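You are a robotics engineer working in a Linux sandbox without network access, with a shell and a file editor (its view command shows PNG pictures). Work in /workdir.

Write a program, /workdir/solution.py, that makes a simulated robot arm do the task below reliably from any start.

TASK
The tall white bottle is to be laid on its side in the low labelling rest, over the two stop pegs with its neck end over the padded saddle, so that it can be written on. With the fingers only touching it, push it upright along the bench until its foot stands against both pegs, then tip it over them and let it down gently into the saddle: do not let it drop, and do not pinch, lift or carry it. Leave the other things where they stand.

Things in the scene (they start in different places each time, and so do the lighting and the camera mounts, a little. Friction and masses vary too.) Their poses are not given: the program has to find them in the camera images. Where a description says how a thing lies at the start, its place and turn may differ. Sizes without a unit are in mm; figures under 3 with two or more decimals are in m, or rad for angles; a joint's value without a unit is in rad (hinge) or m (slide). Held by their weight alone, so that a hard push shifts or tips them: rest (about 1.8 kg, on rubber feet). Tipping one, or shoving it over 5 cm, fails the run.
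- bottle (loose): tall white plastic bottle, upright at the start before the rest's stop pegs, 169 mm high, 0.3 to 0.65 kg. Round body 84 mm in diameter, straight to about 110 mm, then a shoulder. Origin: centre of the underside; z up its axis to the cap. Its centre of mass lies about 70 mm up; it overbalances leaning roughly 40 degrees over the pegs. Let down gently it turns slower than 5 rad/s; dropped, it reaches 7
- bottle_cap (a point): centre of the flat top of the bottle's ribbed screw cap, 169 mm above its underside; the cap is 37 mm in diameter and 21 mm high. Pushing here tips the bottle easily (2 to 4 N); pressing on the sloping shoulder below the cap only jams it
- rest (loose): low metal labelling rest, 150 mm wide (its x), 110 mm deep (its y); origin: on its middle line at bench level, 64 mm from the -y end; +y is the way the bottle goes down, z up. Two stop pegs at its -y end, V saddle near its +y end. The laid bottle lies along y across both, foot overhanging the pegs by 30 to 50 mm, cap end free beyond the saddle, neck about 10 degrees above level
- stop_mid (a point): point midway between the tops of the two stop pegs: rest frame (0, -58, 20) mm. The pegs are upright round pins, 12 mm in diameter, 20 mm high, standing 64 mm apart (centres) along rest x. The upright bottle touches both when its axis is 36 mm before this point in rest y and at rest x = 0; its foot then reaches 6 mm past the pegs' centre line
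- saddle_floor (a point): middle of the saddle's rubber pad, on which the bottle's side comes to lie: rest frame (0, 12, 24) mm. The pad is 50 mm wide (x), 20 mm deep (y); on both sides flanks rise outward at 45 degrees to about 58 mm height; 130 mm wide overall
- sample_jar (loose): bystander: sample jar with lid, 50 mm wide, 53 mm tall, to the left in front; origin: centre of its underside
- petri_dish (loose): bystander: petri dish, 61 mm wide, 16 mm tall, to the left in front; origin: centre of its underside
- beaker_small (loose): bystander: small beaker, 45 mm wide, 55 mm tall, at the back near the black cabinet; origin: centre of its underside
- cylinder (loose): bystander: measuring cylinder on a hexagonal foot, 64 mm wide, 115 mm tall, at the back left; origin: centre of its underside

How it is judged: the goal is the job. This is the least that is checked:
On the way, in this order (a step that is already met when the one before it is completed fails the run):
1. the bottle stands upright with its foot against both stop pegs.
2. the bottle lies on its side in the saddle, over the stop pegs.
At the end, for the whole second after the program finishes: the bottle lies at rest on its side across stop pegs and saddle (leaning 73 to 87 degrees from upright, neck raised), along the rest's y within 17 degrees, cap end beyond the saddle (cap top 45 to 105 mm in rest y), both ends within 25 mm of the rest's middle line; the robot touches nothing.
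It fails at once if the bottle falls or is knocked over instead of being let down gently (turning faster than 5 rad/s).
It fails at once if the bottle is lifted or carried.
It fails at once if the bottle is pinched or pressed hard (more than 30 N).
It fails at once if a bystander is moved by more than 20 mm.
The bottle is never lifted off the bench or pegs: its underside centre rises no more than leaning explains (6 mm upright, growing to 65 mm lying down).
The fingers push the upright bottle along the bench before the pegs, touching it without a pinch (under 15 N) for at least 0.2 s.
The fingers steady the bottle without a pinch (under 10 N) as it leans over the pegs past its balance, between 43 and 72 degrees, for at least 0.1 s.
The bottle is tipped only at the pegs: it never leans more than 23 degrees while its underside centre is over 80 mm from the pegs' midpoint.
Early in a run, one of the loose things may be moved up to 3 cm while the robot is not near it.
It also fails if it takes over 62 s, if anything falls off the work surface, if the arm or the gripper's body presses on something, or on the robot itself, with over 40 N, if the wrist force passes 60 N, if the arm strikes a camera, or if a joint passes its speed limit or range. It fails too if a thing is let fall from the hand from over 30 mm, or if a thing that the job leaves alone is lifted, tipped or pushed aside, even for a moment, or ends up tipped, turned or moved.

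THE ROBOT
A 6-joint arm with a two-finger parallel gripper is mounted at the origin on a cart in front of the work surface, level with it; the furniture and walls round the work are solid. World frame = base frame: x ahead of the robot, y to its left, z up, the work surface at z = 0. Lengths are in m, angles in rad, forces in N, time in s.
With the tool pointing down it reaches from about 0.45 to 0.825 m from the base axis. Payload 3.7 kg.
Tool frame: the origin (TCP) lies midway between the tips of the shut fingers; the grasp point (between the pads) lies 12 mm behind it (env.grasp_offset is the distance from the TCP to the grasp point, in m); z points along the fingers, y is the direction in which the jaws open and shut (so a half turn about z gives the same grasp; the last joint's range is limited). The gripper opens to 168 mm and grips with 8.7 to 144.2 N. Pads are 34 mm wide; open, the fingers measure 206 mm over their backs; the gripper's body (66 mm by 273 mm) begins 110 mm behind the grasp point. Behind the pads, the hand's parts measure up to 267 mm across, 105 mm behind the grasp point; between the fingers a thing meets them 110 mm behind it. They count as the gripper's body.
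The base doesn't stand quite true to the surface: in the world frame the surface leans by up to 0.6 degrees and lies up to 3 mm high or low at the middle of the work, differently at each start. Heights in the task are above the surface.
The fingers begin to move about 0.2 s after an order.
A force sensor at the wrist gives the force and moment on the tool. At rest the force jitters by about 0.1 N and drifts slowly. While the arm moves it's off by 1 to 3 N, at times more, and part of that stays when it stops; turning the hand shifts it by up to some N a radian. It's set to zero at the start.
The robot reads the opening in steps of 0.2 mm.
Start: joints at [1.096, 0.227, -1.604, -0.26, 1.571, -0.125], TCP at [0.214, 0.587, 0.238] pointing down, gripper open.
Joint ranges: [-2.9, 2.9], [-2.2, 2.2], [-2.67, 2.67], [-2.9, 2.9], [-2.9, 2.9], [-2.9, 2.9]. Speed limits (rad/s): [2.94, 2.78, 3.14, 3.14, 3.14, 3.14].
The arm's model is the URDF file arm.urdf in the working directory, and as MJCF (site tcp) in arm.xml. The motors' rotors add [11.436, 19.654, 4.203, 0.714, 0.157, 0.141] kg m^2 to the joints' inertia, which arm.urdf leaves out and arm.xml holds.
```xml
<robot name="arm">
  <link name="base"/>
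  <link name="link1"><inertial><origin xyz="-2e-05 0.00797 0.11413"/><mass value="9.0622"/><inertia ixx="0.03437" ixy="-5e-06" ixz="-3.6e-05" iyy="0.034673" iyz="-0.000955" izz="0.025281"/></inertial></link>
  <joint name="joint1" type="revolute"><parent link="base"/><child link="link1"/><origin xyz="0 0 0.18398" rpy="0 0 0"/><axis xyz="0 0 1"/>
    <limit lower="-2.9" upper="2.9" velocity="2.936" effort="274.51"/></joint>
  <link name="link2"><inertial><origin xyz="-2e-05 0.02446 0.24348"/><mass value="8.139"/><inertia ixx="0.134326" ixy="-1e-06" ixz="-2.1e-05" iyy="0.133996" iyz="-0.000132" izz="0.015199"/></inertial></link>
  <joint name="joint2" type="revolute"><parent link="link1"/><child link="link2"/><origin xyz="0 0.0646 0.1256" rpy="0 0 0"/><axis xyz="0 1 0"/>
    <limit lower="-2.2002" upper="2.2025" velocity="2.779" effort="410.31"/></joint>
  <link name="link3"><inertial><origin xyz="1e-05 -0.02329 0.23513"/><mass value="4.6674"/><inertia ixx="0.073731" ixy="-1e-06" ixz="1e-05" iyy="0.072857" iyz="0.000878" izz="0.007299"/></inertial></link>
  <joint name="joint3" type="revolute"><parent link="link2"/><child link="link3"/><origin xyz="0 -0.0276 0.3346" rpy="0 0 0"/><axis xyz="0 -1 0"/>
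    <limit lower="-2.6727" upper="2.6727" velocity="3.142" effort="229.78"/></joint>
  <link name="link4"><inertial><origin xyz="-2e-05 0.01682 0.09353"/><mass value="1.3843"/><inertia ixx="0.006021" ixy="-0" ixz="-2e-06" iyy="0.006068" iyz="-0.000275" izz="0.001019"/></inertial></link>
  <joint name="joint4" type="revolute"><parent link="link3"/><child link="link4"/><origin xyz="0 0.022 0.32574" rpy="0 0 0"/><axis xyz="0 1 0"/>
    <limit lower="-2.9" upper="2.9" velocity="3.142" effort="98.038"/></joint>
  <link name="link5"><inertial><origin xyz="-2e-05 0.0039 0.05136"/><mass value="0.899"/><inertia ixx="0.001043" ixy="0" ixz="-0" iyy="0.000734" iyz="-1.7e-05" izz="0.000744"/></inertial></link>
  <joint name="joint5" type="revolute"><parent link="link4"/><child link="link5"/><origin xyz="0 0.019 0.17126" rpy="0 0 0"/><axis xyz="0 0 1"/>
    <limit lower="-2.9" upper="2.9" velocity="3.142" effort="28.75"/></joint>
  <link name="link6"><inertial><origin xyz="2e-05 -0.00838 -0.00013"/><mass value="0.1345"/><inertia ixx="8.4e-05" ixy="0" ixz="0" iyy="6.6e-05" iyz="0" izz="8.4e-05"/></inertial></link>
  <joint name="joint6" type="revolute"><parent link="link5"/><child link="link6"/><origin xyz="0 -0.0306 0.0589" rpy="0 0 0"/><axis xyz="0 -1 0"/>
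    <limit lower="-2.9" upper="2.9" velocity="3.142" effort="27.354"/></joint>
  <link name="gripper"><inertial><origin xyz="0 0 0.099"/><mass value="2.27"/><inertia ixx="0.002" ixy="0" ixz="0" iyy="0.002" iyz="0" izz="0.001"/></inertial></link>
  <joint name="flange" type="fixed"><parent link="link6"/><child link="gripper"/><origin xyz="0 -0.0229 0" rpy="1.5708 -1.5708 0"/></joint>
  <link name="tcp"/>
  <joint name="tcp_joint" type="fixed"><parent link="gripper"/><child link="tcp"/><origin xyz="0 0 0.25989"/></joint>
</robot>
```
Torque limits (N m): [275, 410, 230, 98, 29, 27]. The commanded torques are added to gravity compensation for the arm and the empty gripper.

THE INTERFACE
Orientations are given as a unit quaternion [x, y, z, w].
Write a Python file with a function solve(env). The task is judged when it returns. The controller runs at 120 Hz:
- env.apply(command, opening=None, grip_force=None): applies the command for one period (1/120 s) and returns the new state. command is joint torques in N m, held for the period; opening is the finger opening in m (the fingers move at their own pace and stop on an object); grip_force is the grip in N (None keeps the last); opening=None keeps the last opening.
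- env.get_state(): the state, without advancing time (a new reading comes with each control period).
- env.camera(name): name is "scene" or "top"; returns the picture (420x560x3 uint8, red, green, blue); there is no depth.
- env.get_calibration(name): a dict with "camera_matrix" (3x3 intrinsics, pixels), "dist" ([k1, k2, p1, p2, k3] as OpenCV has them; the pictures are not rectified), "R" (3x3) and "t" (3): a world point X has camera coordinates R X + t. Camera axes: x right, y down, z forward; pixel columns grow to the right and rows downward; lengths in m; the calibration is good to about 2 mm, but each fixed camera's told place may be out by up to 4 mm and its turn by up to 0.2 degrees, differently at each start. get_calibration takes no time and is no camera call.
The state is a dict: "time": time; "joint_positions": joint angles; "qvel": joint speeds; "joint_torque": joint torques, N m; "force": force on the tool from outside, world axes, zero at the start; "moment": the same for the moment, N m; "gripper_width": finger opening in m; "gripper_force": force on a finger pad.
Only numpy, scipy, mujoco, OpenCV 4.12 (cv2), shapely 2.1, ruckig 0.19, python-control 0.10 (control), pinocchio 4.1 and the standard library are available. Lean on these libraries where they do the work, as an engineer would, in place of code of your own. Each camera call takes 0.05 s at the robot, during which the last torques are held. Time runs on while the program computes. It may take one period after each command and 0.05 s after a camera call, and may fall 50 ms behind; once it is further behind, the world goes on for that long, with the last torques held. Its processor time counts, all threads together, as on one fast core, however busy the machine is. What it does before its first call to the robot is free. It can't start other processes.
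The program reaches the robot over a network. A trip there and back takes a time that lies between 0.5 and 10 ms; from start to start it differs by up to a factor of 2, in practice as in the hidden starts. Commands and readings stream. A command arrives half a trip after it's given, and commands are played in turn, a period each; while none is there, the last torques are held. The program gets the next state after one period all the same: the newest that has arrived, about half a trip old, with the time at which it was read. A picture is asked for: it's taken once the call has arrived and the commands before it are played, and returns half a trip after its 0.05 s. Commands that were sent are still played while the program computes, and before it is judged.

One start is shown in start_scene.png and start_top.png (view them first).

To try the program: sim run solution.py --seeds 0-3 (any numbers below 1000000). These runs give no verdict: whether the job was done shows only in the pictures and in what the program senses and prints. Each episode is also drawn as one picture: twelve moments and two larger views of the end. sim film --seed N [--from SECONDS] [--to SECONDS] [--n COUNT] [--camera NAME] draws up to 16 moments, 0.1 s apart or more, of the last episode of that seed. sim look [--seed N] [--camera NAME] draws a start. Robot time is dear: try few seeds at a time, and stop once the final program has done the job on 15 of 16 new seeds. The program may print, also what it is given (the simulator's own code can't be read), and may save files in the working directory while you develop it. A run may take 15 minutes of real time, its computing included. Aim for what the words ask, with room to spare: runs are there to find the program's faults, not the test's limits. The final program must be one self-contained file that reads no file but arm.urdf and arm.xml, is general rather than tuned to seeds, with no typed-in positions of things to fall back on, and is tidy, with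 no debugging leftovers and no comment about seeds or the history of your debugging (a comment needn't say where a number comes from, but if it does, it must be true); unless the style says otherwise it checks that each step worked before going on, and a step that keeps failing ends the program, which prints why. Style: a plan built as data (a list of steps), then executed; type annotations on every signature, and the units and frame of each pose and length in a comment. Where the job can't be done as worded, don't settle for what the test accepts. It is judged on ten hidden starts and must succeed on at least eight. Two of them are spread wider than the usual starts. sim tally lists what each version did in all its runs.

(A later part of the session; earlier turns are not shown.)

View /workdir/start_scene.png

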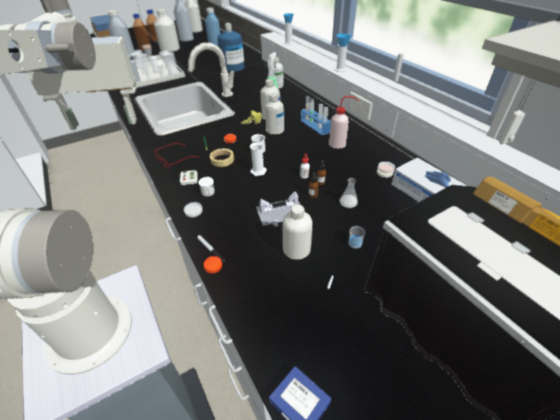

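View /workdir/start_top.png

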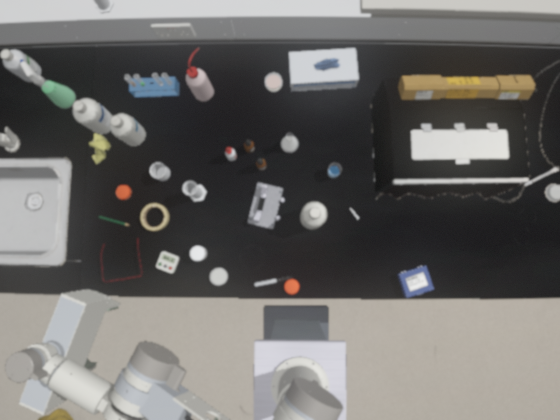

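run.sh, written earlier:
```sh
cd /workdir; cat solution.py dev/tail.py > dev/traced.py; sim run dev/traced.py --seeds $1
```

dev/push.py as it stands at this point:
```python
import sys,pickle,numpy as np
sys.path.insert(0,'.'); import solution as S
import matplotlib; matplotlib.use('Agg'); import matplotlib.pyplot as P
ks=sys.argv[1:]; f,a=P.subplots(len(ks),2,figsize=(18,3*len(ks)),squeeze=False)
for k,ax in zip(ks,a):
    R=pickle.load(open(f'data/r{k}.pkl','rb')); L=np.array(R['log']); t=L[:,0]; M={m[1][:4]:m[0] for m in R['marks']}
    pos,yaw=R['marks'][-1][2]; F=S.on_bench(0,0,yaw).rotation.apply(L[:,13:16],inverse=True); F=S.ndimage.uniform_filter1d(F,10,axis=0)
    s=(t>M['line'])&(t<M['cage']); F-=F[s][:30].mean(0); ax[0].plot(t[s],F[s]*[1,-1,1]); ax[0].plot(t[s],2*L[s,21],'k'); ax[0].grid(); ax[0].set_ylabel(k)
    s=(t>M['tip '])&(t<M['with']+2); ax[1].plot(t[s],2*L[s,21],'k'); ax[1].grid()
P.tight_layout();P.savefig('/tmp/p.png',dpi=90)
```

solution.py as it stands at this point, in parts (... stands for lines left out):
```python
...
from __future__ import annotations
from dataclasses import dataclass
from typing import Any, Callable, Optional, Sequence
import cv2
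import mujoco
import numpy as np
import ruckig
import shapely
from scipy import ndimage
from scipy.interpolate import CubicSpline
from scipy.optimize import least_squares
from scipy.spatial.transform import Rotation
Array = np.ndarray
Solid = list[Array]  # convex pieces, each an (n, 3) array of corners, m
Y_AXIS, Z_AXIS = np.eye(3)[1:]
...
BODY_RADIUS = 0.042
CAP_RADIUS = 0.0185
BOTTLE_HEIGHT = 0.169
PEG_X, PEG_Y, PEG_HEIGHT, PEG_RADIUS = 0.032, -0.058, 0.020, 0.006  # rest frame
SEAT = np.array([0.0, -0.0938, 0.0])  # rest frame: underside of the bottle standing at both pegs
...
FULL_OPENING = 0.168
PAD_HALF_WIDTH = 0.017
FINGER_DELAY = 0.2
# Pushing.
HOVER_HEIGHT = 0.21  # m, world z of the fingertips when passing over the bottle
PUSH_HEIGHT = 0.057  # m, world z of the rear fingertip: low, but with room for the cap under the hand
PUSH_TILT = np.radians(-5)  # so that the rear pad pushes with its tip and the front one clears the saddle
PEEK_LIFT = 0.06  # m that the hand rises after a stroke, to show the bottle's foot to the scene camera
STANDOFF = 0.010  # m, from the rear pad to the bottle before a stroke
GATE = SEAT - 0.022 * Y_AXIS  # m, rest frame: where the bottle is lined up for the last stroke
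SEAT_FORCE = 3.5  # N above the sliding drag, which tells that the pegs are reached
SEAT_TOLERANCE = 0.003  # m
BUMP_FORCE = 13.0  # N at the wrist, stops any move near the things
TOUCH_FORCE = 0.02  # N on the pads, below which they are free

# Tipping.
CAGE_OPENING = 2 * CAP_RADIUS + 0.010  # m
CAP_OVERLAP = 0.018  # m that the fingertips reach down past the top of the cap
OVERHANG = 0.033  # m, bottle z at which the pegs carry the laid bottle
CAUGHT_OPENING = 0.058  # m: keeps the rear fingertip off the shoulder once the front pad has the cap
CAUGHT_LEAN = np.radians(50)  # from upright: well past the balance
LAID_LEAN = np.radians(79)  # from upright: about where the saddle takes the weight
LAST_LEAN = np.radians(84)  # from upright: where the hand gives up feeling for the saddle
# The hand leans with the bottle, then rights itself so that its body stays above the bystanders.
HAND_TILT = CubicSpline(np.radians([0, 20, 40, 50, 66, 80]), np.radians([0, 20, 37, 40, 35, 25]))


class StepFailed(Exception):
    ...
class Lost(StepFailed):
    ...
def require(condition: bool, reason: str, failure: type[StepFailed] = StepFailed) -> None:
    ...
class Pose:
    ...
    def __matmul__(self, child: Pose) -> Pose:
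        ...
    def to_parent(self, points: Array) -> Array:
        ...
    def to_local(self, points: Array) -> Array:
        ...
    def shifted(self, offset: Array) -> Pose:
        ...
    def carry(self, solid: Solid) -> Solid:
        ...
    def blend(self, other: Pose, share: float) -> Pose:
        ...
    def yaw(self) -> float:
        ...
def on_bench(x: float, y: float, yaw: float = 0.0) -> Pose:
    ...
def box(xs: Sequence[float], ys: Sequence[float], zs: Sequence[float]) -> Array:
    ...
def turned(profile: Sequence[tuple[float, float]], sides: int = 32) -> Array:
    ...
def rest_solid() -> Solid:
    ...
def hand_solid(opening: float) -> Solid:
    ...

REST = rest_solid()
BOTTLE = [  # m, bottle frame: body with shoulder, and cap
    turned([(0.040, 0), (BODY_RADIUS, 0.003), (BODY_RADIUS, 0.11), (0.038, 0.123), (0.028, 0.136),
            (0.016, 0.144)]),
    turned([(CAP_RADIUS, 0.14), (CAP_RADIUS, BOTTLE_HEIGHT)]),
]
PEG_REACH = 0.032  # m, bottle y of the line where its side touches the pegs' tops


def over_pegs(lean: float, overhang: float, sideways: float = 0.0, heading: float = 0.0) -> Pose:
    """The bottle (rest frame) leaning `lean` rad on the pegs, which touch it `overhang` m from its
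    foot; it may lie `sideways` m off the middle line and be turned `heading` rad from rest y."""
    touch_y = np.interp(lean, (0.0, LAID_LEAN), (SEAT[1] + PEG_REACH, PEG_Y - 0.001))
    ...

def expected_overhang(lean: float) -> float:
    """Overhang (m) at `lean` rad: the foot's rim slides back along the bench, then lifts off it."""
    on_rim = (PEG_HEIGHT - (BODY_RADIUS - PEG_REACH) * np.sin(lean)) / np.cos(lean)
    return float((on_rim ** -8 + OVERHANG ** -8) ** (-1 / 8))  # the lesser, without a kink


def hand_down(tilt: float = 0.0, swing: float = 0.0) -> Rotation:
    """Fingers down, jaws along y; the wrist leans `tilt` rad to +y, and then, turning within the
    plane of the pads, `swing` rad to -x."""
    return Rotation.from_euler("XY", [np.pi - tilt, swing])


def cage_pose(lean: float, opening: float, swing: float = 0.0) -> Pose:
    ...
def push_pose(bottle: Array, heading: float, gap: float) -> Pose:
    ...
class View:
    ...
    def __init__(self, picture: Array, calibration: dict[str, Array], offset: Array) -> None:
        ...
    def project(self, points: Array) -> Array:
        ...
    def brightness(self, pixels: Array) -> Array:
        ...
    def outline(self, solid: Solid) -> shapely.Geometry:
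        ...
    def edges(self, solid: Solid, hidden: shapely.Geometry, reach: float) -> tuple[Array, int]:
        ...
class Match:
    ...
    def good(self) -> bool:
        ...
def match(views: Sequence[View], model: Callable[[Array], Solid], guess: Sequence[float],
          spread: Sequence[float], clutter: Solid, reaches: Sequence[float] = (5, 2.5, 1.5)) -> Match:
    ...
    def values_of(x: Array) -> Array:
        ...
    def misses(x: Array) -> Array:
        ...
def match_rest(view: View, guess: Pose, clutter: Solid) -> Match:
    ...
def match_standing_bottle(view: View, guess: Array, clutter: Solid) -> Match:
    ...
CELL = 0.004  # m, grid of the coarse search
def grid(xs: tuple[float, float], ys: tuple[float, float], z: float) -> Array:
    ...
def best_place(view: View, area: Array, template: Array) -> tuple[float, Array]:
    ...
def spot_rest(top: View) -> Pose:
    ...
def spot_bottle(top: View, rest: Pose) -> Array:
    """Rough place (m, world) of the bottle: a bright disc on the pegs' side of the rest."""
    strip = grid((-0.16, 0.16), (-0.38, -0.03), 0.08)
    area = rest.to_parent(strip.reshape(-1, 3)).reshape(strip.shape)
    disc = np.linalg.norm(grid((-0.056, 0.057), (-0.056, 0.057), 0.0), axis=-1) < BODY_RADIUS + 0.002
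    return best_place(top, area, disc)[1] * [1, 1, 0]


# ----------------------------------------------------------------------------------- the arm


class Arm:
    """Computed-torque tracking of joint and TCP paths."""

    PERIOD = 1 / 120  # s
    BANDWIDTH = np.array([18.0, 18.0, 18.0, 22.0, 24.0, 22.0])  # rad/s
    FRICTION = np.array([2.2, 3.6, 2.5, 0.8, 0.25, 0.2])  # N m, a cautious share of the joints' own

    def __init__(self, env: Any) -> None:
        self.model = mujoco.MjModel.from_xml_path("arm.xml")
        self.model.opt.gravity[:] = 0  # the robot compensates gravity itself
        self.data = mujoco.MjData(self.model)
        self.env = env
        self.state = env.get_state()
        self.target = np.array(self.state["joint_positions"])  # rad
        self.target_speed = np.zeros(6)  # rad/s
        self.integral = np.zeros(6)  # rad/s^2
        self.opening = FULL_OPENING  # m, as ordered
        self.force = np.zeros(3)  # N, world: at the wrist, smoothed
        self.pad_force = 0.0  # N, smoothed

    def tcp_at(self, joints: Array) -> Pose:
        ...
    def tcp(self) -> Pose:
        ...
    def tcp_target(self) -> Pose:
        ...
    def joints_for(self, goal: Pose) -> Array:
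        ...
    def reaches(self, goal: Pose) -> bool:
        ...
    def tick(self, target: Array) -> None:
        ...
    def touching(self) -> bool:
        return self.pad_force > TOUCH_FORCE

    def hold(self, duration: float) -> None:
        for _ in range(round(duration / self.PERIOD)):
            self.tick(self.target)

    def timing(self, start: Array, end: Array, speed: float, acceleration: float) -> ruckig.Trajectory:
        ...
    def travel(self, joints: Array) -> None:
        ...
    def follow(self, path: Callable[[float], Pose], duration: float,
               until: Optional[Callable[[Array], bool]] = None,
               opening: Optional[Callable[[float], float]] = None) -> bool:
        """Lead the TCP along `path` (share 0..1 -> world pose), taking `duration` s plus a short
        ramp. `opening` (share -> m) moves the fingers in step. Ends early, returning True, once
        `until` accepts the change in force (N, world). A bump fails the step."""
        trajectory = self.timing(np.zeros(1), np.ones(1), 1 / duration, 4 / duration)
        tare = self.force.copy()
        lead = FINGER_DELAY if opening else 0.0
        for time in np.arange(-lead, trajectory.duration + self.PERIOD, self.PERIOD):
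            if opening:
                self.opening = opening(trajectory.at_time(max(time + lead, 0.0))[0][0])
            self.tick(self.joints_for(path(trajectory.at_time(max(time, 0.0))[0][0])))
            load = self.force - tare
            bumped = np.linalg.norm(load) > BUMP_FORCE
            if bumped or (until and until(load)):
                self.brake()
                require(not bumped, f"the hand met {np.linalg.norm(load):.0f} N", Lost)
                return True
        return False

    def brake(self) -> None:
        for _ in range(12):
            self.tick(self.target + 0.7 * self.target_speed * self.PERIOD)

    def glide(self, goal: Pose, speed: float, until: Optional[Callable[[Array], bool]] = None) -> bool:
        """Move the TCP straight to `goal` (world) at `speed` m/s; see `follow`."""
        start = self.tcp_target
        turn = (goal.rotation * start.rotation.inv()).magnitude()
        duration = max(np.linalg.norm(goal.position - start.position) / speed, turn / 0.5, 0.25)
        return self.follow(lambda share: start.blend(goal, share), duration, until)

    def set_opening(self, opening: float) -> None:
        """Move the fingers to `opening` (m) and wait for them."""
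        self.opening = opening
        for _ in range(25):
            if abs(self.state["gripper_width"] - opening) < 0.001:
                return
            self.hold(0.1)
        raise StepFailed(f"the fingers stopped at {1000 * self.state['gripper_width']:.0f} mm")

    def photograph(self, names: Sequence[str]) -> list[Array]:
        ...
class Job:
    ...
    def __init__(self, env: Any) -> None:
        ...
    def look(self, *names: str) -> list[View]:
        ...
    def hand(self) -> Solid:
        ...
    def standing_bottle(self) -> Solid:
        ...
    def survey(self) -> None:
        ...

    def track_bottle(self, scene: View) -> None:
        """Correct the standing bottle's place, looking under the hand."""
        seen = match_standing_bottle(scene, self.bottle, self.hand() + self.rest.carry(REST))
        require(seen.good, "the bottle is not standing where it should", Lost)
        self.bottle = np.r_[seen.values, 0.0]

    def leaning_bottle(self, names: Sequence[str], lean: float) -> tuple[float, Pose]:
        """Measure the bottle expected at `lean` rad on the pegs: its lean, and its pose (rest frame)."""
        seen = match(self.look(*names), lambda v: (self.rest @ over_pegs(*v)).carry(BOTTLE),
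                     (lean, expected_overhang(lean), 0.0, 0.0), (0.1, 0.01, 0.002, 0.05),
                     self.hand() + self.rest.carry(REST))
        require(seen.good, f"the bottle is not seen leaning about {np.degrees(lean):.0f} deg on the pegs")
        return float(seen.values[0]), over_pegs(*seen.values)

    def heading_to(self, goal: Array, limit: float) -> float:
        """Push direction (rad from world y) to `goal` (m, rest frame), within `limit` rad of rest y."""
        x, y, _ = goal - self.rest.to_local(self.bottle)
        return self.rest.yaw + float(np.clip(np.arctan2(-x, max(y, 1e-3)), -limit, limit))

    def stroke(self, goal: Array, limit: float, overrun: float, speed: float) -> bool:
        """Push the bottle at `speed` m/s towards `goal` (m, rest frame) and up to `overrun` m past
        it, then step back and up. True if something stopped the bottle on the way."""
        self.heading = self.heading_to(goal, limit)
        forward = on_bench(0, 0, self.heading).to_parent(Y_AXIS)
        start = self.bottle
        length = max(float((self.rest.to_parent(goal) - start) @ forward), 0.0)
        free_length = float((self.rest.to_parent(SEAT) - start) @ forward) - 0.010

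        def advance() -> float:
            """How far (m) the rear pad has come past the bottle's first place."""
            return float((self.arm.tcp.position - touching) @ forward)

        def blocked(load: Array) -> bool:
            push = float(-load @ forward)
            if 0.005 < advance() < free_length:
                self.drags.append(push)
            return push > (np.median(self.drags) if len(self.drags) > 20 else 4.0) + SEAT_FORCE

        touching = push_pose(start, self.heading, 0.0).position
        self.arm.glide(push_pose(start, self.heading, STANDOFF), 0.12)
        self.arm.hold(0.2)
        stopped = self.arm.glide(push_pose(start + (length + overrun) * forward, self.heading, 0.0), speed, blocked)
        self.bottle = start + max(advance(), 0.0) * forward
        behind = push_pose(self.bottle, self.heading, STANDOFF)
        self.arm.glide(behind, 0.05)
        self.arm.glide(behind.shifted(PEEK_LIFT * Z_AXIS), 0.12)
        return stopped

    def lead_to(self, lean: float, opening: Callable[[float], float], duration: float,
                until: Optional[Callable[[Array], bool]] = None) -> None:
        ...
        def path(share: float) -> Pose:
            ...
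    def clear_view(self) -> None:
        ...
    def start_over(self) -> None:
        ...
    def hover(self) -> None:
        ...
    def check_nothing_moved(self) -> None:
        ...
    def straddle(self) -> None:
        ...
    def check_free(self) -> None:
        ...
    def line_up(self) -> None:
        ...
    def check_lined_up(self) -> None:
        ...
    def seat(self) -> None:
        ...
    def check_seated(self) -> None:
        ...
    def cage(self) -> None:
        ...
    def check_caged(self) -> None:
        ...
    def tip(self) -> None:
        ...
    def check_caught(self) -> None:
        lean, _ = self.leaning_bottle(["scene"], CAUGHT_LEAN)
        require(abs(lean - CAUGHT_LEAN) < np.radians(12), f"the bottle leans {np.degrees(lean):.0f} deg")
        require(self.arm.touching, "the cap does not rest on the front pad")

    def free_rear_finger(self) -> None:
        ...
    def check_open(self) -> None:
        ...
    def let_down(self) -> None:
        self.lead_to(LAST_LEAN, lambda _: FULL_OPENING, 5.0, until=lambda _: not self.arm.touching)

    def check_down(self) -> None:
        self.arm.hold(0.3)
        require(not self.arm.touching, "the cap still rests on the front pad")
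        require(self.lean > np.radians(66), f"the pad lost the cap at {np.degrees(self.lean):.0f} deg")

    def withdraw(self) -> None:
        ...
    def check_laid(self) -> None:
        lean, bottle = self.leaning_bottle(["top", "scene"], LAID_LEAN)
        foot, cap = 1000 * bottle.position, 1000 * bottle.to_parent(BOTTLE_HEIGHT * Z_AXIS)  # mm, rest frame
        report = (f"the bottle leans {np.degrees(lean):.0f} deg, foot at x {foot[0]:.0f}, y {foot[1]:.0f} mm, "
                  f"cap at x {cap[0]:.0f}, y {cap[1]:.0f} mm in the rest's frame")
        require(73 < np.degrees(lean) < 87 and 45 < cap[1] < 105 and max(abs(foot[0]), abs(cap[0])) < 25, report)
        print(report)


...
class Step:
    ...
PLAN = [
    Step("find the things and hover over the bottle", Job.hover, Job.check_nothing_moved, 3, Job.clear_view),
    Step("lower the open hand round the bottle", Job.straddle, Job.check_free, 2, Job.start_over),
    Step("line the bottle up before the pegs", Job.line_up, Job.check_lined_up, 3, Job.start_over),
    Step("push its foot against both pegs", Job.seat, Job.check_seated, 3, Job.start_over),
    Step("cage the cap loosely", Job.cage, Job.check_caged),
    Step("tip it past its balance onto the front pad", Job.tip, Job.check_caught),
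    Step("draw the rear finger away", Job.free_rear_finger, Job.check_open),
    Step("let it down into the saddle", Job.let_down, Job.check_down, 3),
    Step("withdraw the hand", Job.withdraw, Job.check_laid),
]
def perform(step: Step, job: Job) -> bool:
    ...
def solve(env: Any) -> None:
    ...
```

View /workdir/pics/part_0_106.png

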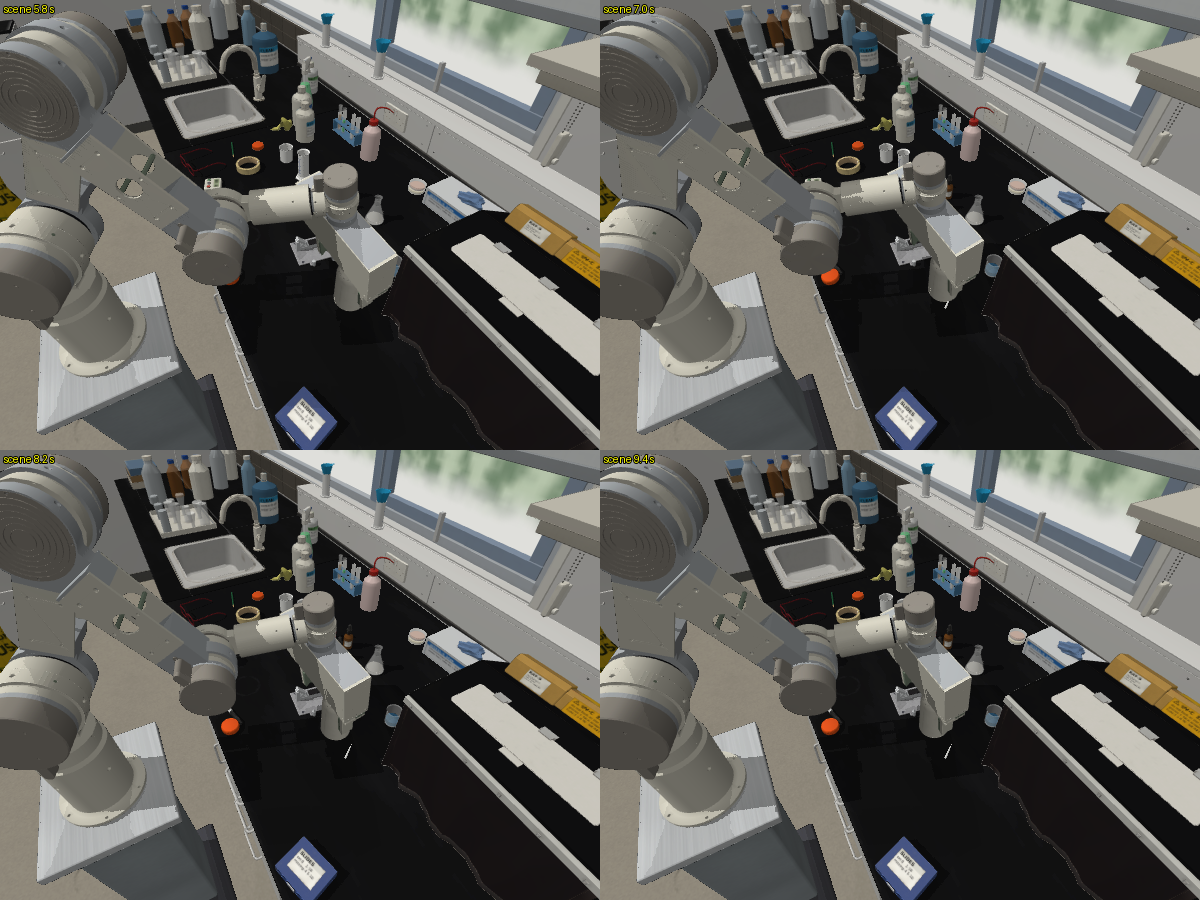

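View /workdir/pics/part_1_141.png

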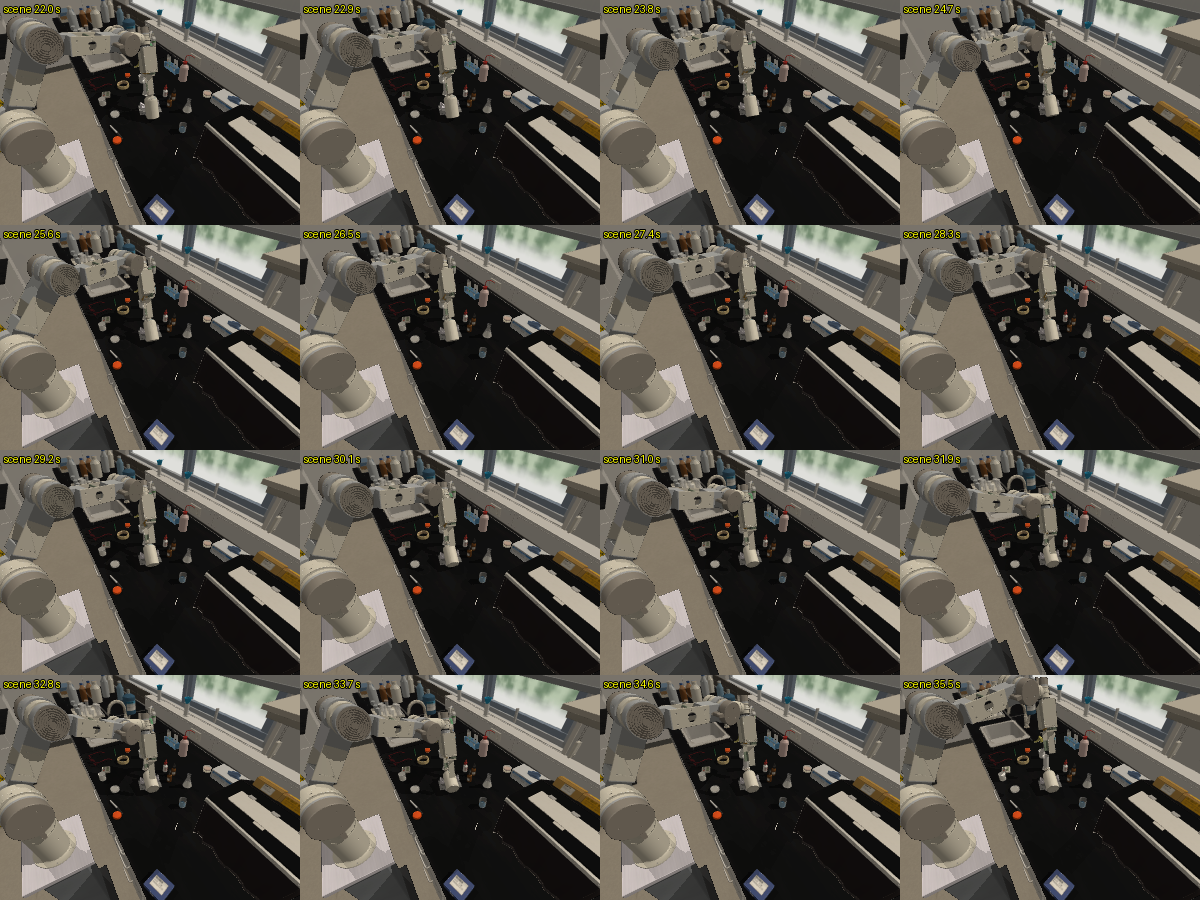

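```bash
cd /workdir; python - <<'E'
s=open('solution.py').read()
def rep(a,b):
    global s
    assert s.count(a)==1,(s.count(a),a); s=s.replace(a,b)
a=s.index("PEG_REACH = 0.032"); b=s.index("def hand_down")
s=s[:a]+'''

def peg_reach(lean: float) -> float:
    """Distance (m) from the axis of the bottle, leaning `lean` rad on the pegs, to the line through
    the centres of their tops: 35.8 mm when it meets their sides, 33 mm when it lies between them."""
    return 0.033 + 0.0028 * np.cos(lean) ** 2


def over_pegs(lean: float, overhang: float, sideways: float = 0.0, heading: float = 0.0) -> Pose:
    """The bottle (rest frame) leaning `lean` rad on the pegs, their tops `overhang` m from its
    foot; it may lie `sideways` m off the middle line and be turned `heading` rad from rest y."""
    pivot = Pose(np.array([sideways, PEG_Y, PEG_HEIGHT]), Rotation.from_euler("ZX", [heading, -lean]))
    return pivot.shifted(pivot.rotation.apply([0.0, -peg_reach(lean), -overhang]))


def expected_overhang(lean: float) -> float:
    """Overhang (m) at `lean` rad: the foot's rim slides back along the bench, then lifts off it."""
    on_rim = (PEG_HEIGHT - (BODY_RADIUS - peg_reach(lean)) * np.sin(lean)) / np.cos(lean)
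    return float((on_rim ** -8 + OVERHANG ** -8) ** (-1 / 8))  # the lesser, without a kink


'''+s[b:]
rep("OVERHANG = 0.033 ","OVERHANG = 0.034 ")
rep("LAID_LEAN = np.radians(79)  # from upright: about where the saddle takes the weight","LAID_LEAN = np.radians(79)  # from upright: about how the bottle lies in the saddle")
rep("SEAT_FORCE = 3.5  # N above the sliding drag, which tells that the pegs are reached\n","SEAT_FORCE = 3.5  # N above the sliding drag, which tells that the pegs are reached\nHOLD_DOWN = 0.3  # downward force that the pad may put on the bottle, as a share of the push\n")
# arm: explicit tare, load, yielding
rep("        self.pad_force = 0.0  # N, smoothed\n","        self.tare = np.zeros(3)  # N, world: the same when the hand was last known to be free\n        self.pad_force = 0.0  # N, smoothed\n")
rep('''        return self.pad_force > TOUCH_FORCE
''','''        return self.pad_force > TOUCH_FORCE

    @property
    def load(self) -> Array:
        """Force (N, world) that the things put on the hand."""
        return self.force - self.tare
''')
s=s.replace("Optional[Callable[[Array], bool]]","Optional[Callable[[], bool]]")
rep('''        `until` accepts the change in force (N, world). A bump fails the step."""''','''        `until` holds. A bump fails the step."""''')
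rep("        tare = self.force.copy()\n","        if not self.touching:\n            self.tare = self.force.copy()\n")
rep('''            load = self.force - tare
            bumped = np.linalg.norm(load) > BUMP_FORCE
            if bumped or (until and until(load)):
                self.brake()
                require(not bumped, f"the hand met {np.linalg.norm(load):.0f} N", Lost)
''','''            load = np.linalg.norm(self.load)
            if load > BUMP_FORCE or (until and until()):
                self.brake()
                require(load <= BUMP_FORCE, f"the hand met {load:.0f} N", Lost)
''')
a=s.index("    def glide("); b=s.index("    def set_opening")
s=s[:a]+'''    def glide(self, goal: Pose, speed: float) -> None:
        """Move the TCP straight to `goal` (world) at `speed` m/s."""
        start = self.tcp_target
        turn = (goal.rotation * start.rotation.inv()).magnitude()
        duration = max(np.linalg.norm(goal.position - start.position) / speed, turn / 0.5, 0.25)
        self.follow(lambda share: start.blend(goal, share), duration)

    def push(self, forward: Array, length: float, speed: float, until: Callable[[], bool]) -> bool:
        """Advance `length` m along the level unit vector `forward` (world) at `speed` m/s; see
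        `follow`. The hand gives way upwards by up to 3 mm, lest it wedge the bottle to the bench."""
        start, rise = self.tcp_target, 0.0

        def path(share: float) -> Pose:
            nonlocal rise
            excess = self.load[2] + HOLD_DOWN * self.load @ forward
            rise = np.clip(rise + self.YIELDING[2] * excess * self.PERIOD, 0.0, 0.003)
            return start.shifted(share * length * forward + rise * Z_AXIS)

        return self.follow(path, length / speed, until)

    def press(self, force: Array, duration: float) -> None:
        """Exert `force` (N, world) for `duration` s, going wherever the things give way."""
        pose = self.tcp_target
        for _ in range(round(duration / self.PERIOD)):
            pose = pose.shifted(self.YIELDING * np.clip(self.load + force, -3, 3) * self.PERIOD)
            self.tick(self.joints_for(pose))
        self.brake()

'''+s[b:]
rep('''a cautious share of the joints' own
''','''a cautious share of the joints' own
    YIELDING = np.array([0.0035, 0.0035, 0.0006])  # m/s per N of force error, along world x, y, z
''')
rep('''        def blocked(load: Array) -> bool:
            push = float(-load @ forward)
            if 0.005 < advance() < free_length:
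                self.drags.append(push)
            return push > (np.median(self.drags) if len(self.drags) > 20 else 4.0) + SEAT_FORCE
''','''        def firm_push() -> float:
            """A push (N) that only the pegs can resist."""
            return SEAT_FORCE + (np.median(self.drags) if len(self.drags) > 20 else 4.0)

        def blocked() -> bool:
            push = float(-self.arm.load @ forward)
            if 0.005 < advance() < free_length:
                self.drags.append(push)
            return push > firm_push()
''')
rep('''        stopped = self.arm.glide(push_pose(start + (length + overrun) * forward, self.heading, 0.0), speed, blocked)
''','''        stopped = self.arm.push(forward, STANDOFF + length + overrun, speed, blocked)
        if stopped:  # a bottle that has met only one peg now rolls round it to the other
            self.arm.press(firm_push() * (self.rest.rotation.apply(Y_AXIS) - 2 * HOLD_DOWN * Z_AXIS), 1.2)
''')
rep("until=lambda _: not self.arm.touching","until=lambda: not self.arm.touching")
rep('''        lean, _ = self.leaning_bottle(["scene"], CAUGHT_LEAN)
        require(abs(lean - CAUGHT_LEAN) < np.radians(12), f"the bottle leans {np.degrees(lean):.0f} deg")
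''','''        self.arm.hold(0.3)
''')
a=s.index("    def leaning_bottle("); b=s.index("    def heading_to")
s=s[:a]+s[b:]
rep('''        lean, bottle = self.leaning_bottle(["top", "scene"], LAID_LEAN)
''','''        seen = match(self.look("top", "scene"), lambda v: (self.rest @ over_pegs(*v)).carry(BOTTLE),
                     (LAID_LEAN, OVERHANG, 0.0, 0.0), (0.1, 0.01, 0.002, 0.05), self.rest.carry(REST))
        require(seen.good, "the bottle is not seen lying on the pegs")
        lean, bottle = np.degrees(seen.values[0]), over_pegs(*seen.values)
''')
rep('''f"the bottle leans {np.degrees(lean):.0f} deg, foot''','''f"the bottle leans {lean:.0f} deg, foot''')
rep("73 < np.degrees(lean) < 87","73 < lean < 87")
open('solution.py','w').write(s)
E
cat > dev/diff.py <<'E'
import sys,pickle,numpy as np,cv2
T=[]
for k in sys.argv[1:]:
    R=pickle.load(open(f'data/r{k}.pkl','rb')); P=[p[2] for p in R['pics'] if p[1]=='top']; a,b=P[0][110:310,130:400].max(2),P[-1][110:310,130:400].max(2)
    im=cv2.resize(np.dstack([a,b,b]),None,fx=1.8,fy=1.8,interpolation=cv2.INTER_CUBIC); cv2.putText(im,k,(3,15),0,.5,(0,255,255)); T.append(im)
while len(T)%4: T.append(T[0]*0)
cv2.imwrite('/tmp/d.png',np.vstack([np.hstack(T[i:i+4]) for i in range(0,len(T),4)]))
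E
for s in 141 138 117 107; do bash dev/run.sh $s | grep -v -e 'draw the' -e 'tip it' -e 'lower the' -e '^1 run' -e drawn; done; python dev/push.py 4 5 6 7; python dev/diff.py 0 1 2 3 4 5 6 7
```

View /tmp/p.png

View /tmp/d.png

```text
seed 141: ran (40.42 s, 0.2 s of it while the program computed)
  peaks (forces smoothed over 0.04 s; joint_speed as a share of its limit): {'wrist_N': 9.64, 'joint_speed': 0.41}
  printed:
      0.0 find the things an [  2.5 -81.6] [(131, 153), (76, 84), (97, 111), (87, 90), (74, 85)] (array([635.9, 179.7]), np.float64(-17.3), array([2.2, 4. ]), 0.0)
      4.3 line the bottle up [ -4.3 -22.9] [(54, 56)] 
      9.4 push its foot agai [-1.2 -0.5] [(46, 46)] (array([636.1, 180.3]), np.float64(-17.3), array([2. , 3.4]), 4.3)
     17.0 cage the cap loose [-1.1  0.7] [(55, 56)] 
     29.1 let it down into t [-1.1  0.7] [] lean 77.5 swing 0
    the bottle leans 76 deg, foot at x 1, y -98 mm, cap at x -3, y 67 mm in the rest's frame
    Done: the bottle lies in the rest.
    saved r 4
seed 138: ran (42.62 s, 0.21 s of it while the program computed)
  peaks (forces smoothed over 0.04 s; joint_speed as a share of its limit): {'wrist_N': 13.1, 'joint_speed': 0.41}
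  printed:
      0.0 find the things an [ 14.  -81.2] [(133, 153), (89, 89), (153, 159), (101, 147), (154, 159)] (array([649. ,  44.4]), np.float64(6.8), array([-2.7,  0.7]), 0.0)
      4.5 line the bottle up [  1.3 -30.1] [(64, 65)] 
      9.7 push its foot agai [-0.5  1.2] [(46, 46)] (array([647.8,  54.3]), np.float64(6.8), array([-1.5, -9.2]), 6.0)
     18.7 cage the cap loose [0.2 1.4] [(62, 62)] 
     31.2 let it down into t [0.2 1.4] [] lean 77.8 swing 0
    the bottle leans 78 deg, foot at x -0, y -98 mm, cap at x -3, y 67 mm in the rest's frame
    Done: the bottle lies in the rest.
    saved r 5
seed 117: ran (41.78 s, 0.24 s of it while the program computed)
  peaks (forces smoothed over 0.04 s; joint_speed as a share of its limit): {'wrist_N': 8.81, 'joint_speed': 0.41}
  printed:
      0.0 find the things an [  0.5 -96. ] [(132, 153), (88, 88), (160, 174), (122, 126), (133, 145)] (array([538.9, -65.7]), np.float64(-11.6), array([-1.1, -2.3]), 0.0)
      4.7 line the bottle up [  2.  -25.3] [(59, 59)] 
     10.3 push its foot agai [-1.3 -0.6] [(50, 50)] (array([539.6, -62.3]), np.float64(-11.6), array([-1.8, -5.7]), 3.3)
     18.2 cage the cap loose [-1.  -0.4] [(62, 62)] 
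     30.3 let it down into t [-1.  -0.4] [] lean 77.2 swing 0
    the bottle leans 77 deg, foot at x -1, y -99 mm, cap at x 4, y 66 mm in the rest's frame
    Done: the bottle lies in the rest.
    saved r 6
seed 107: ran (42.38 s, 0.18 s of it while the program computed)
  peaks (forces smoothed over 0.04 s; joint_speed as a share of its limit): {'wrist_N': 9.67, 'joint_speed': 0.41}
  printed:
      0.0 find the things an [  -1.4 -107.1] [(120, 152), (85, 86), (136, 152), (106, 123), (133, 152)] (array([639.7, 165.7]), np.float64(0.6), array([-0.5, -0.2]), 0.0)
      4.3 line the bottle up [  2.8 -27.3] [(58, 58)] 
     10.2 push its foot agai [-0.8  0.9] [(48, 48)] (array([639.7, 172.6]), np.float64(0.6), array([-0.5, -7.1]), 3.6)
     18.7 cage the cap loose [-0.5  0.8] [(59, 59)] 
     31.0 let it down into t [-0.5  0.8] [] lean 78.2 swing 0
    the bottle leans 78 deg, foot at x -1, y -98 mm, cap at x 2, y 67 mm in the rest's frame
    Done: the bottle lies in the rest.
    saved r 7
```

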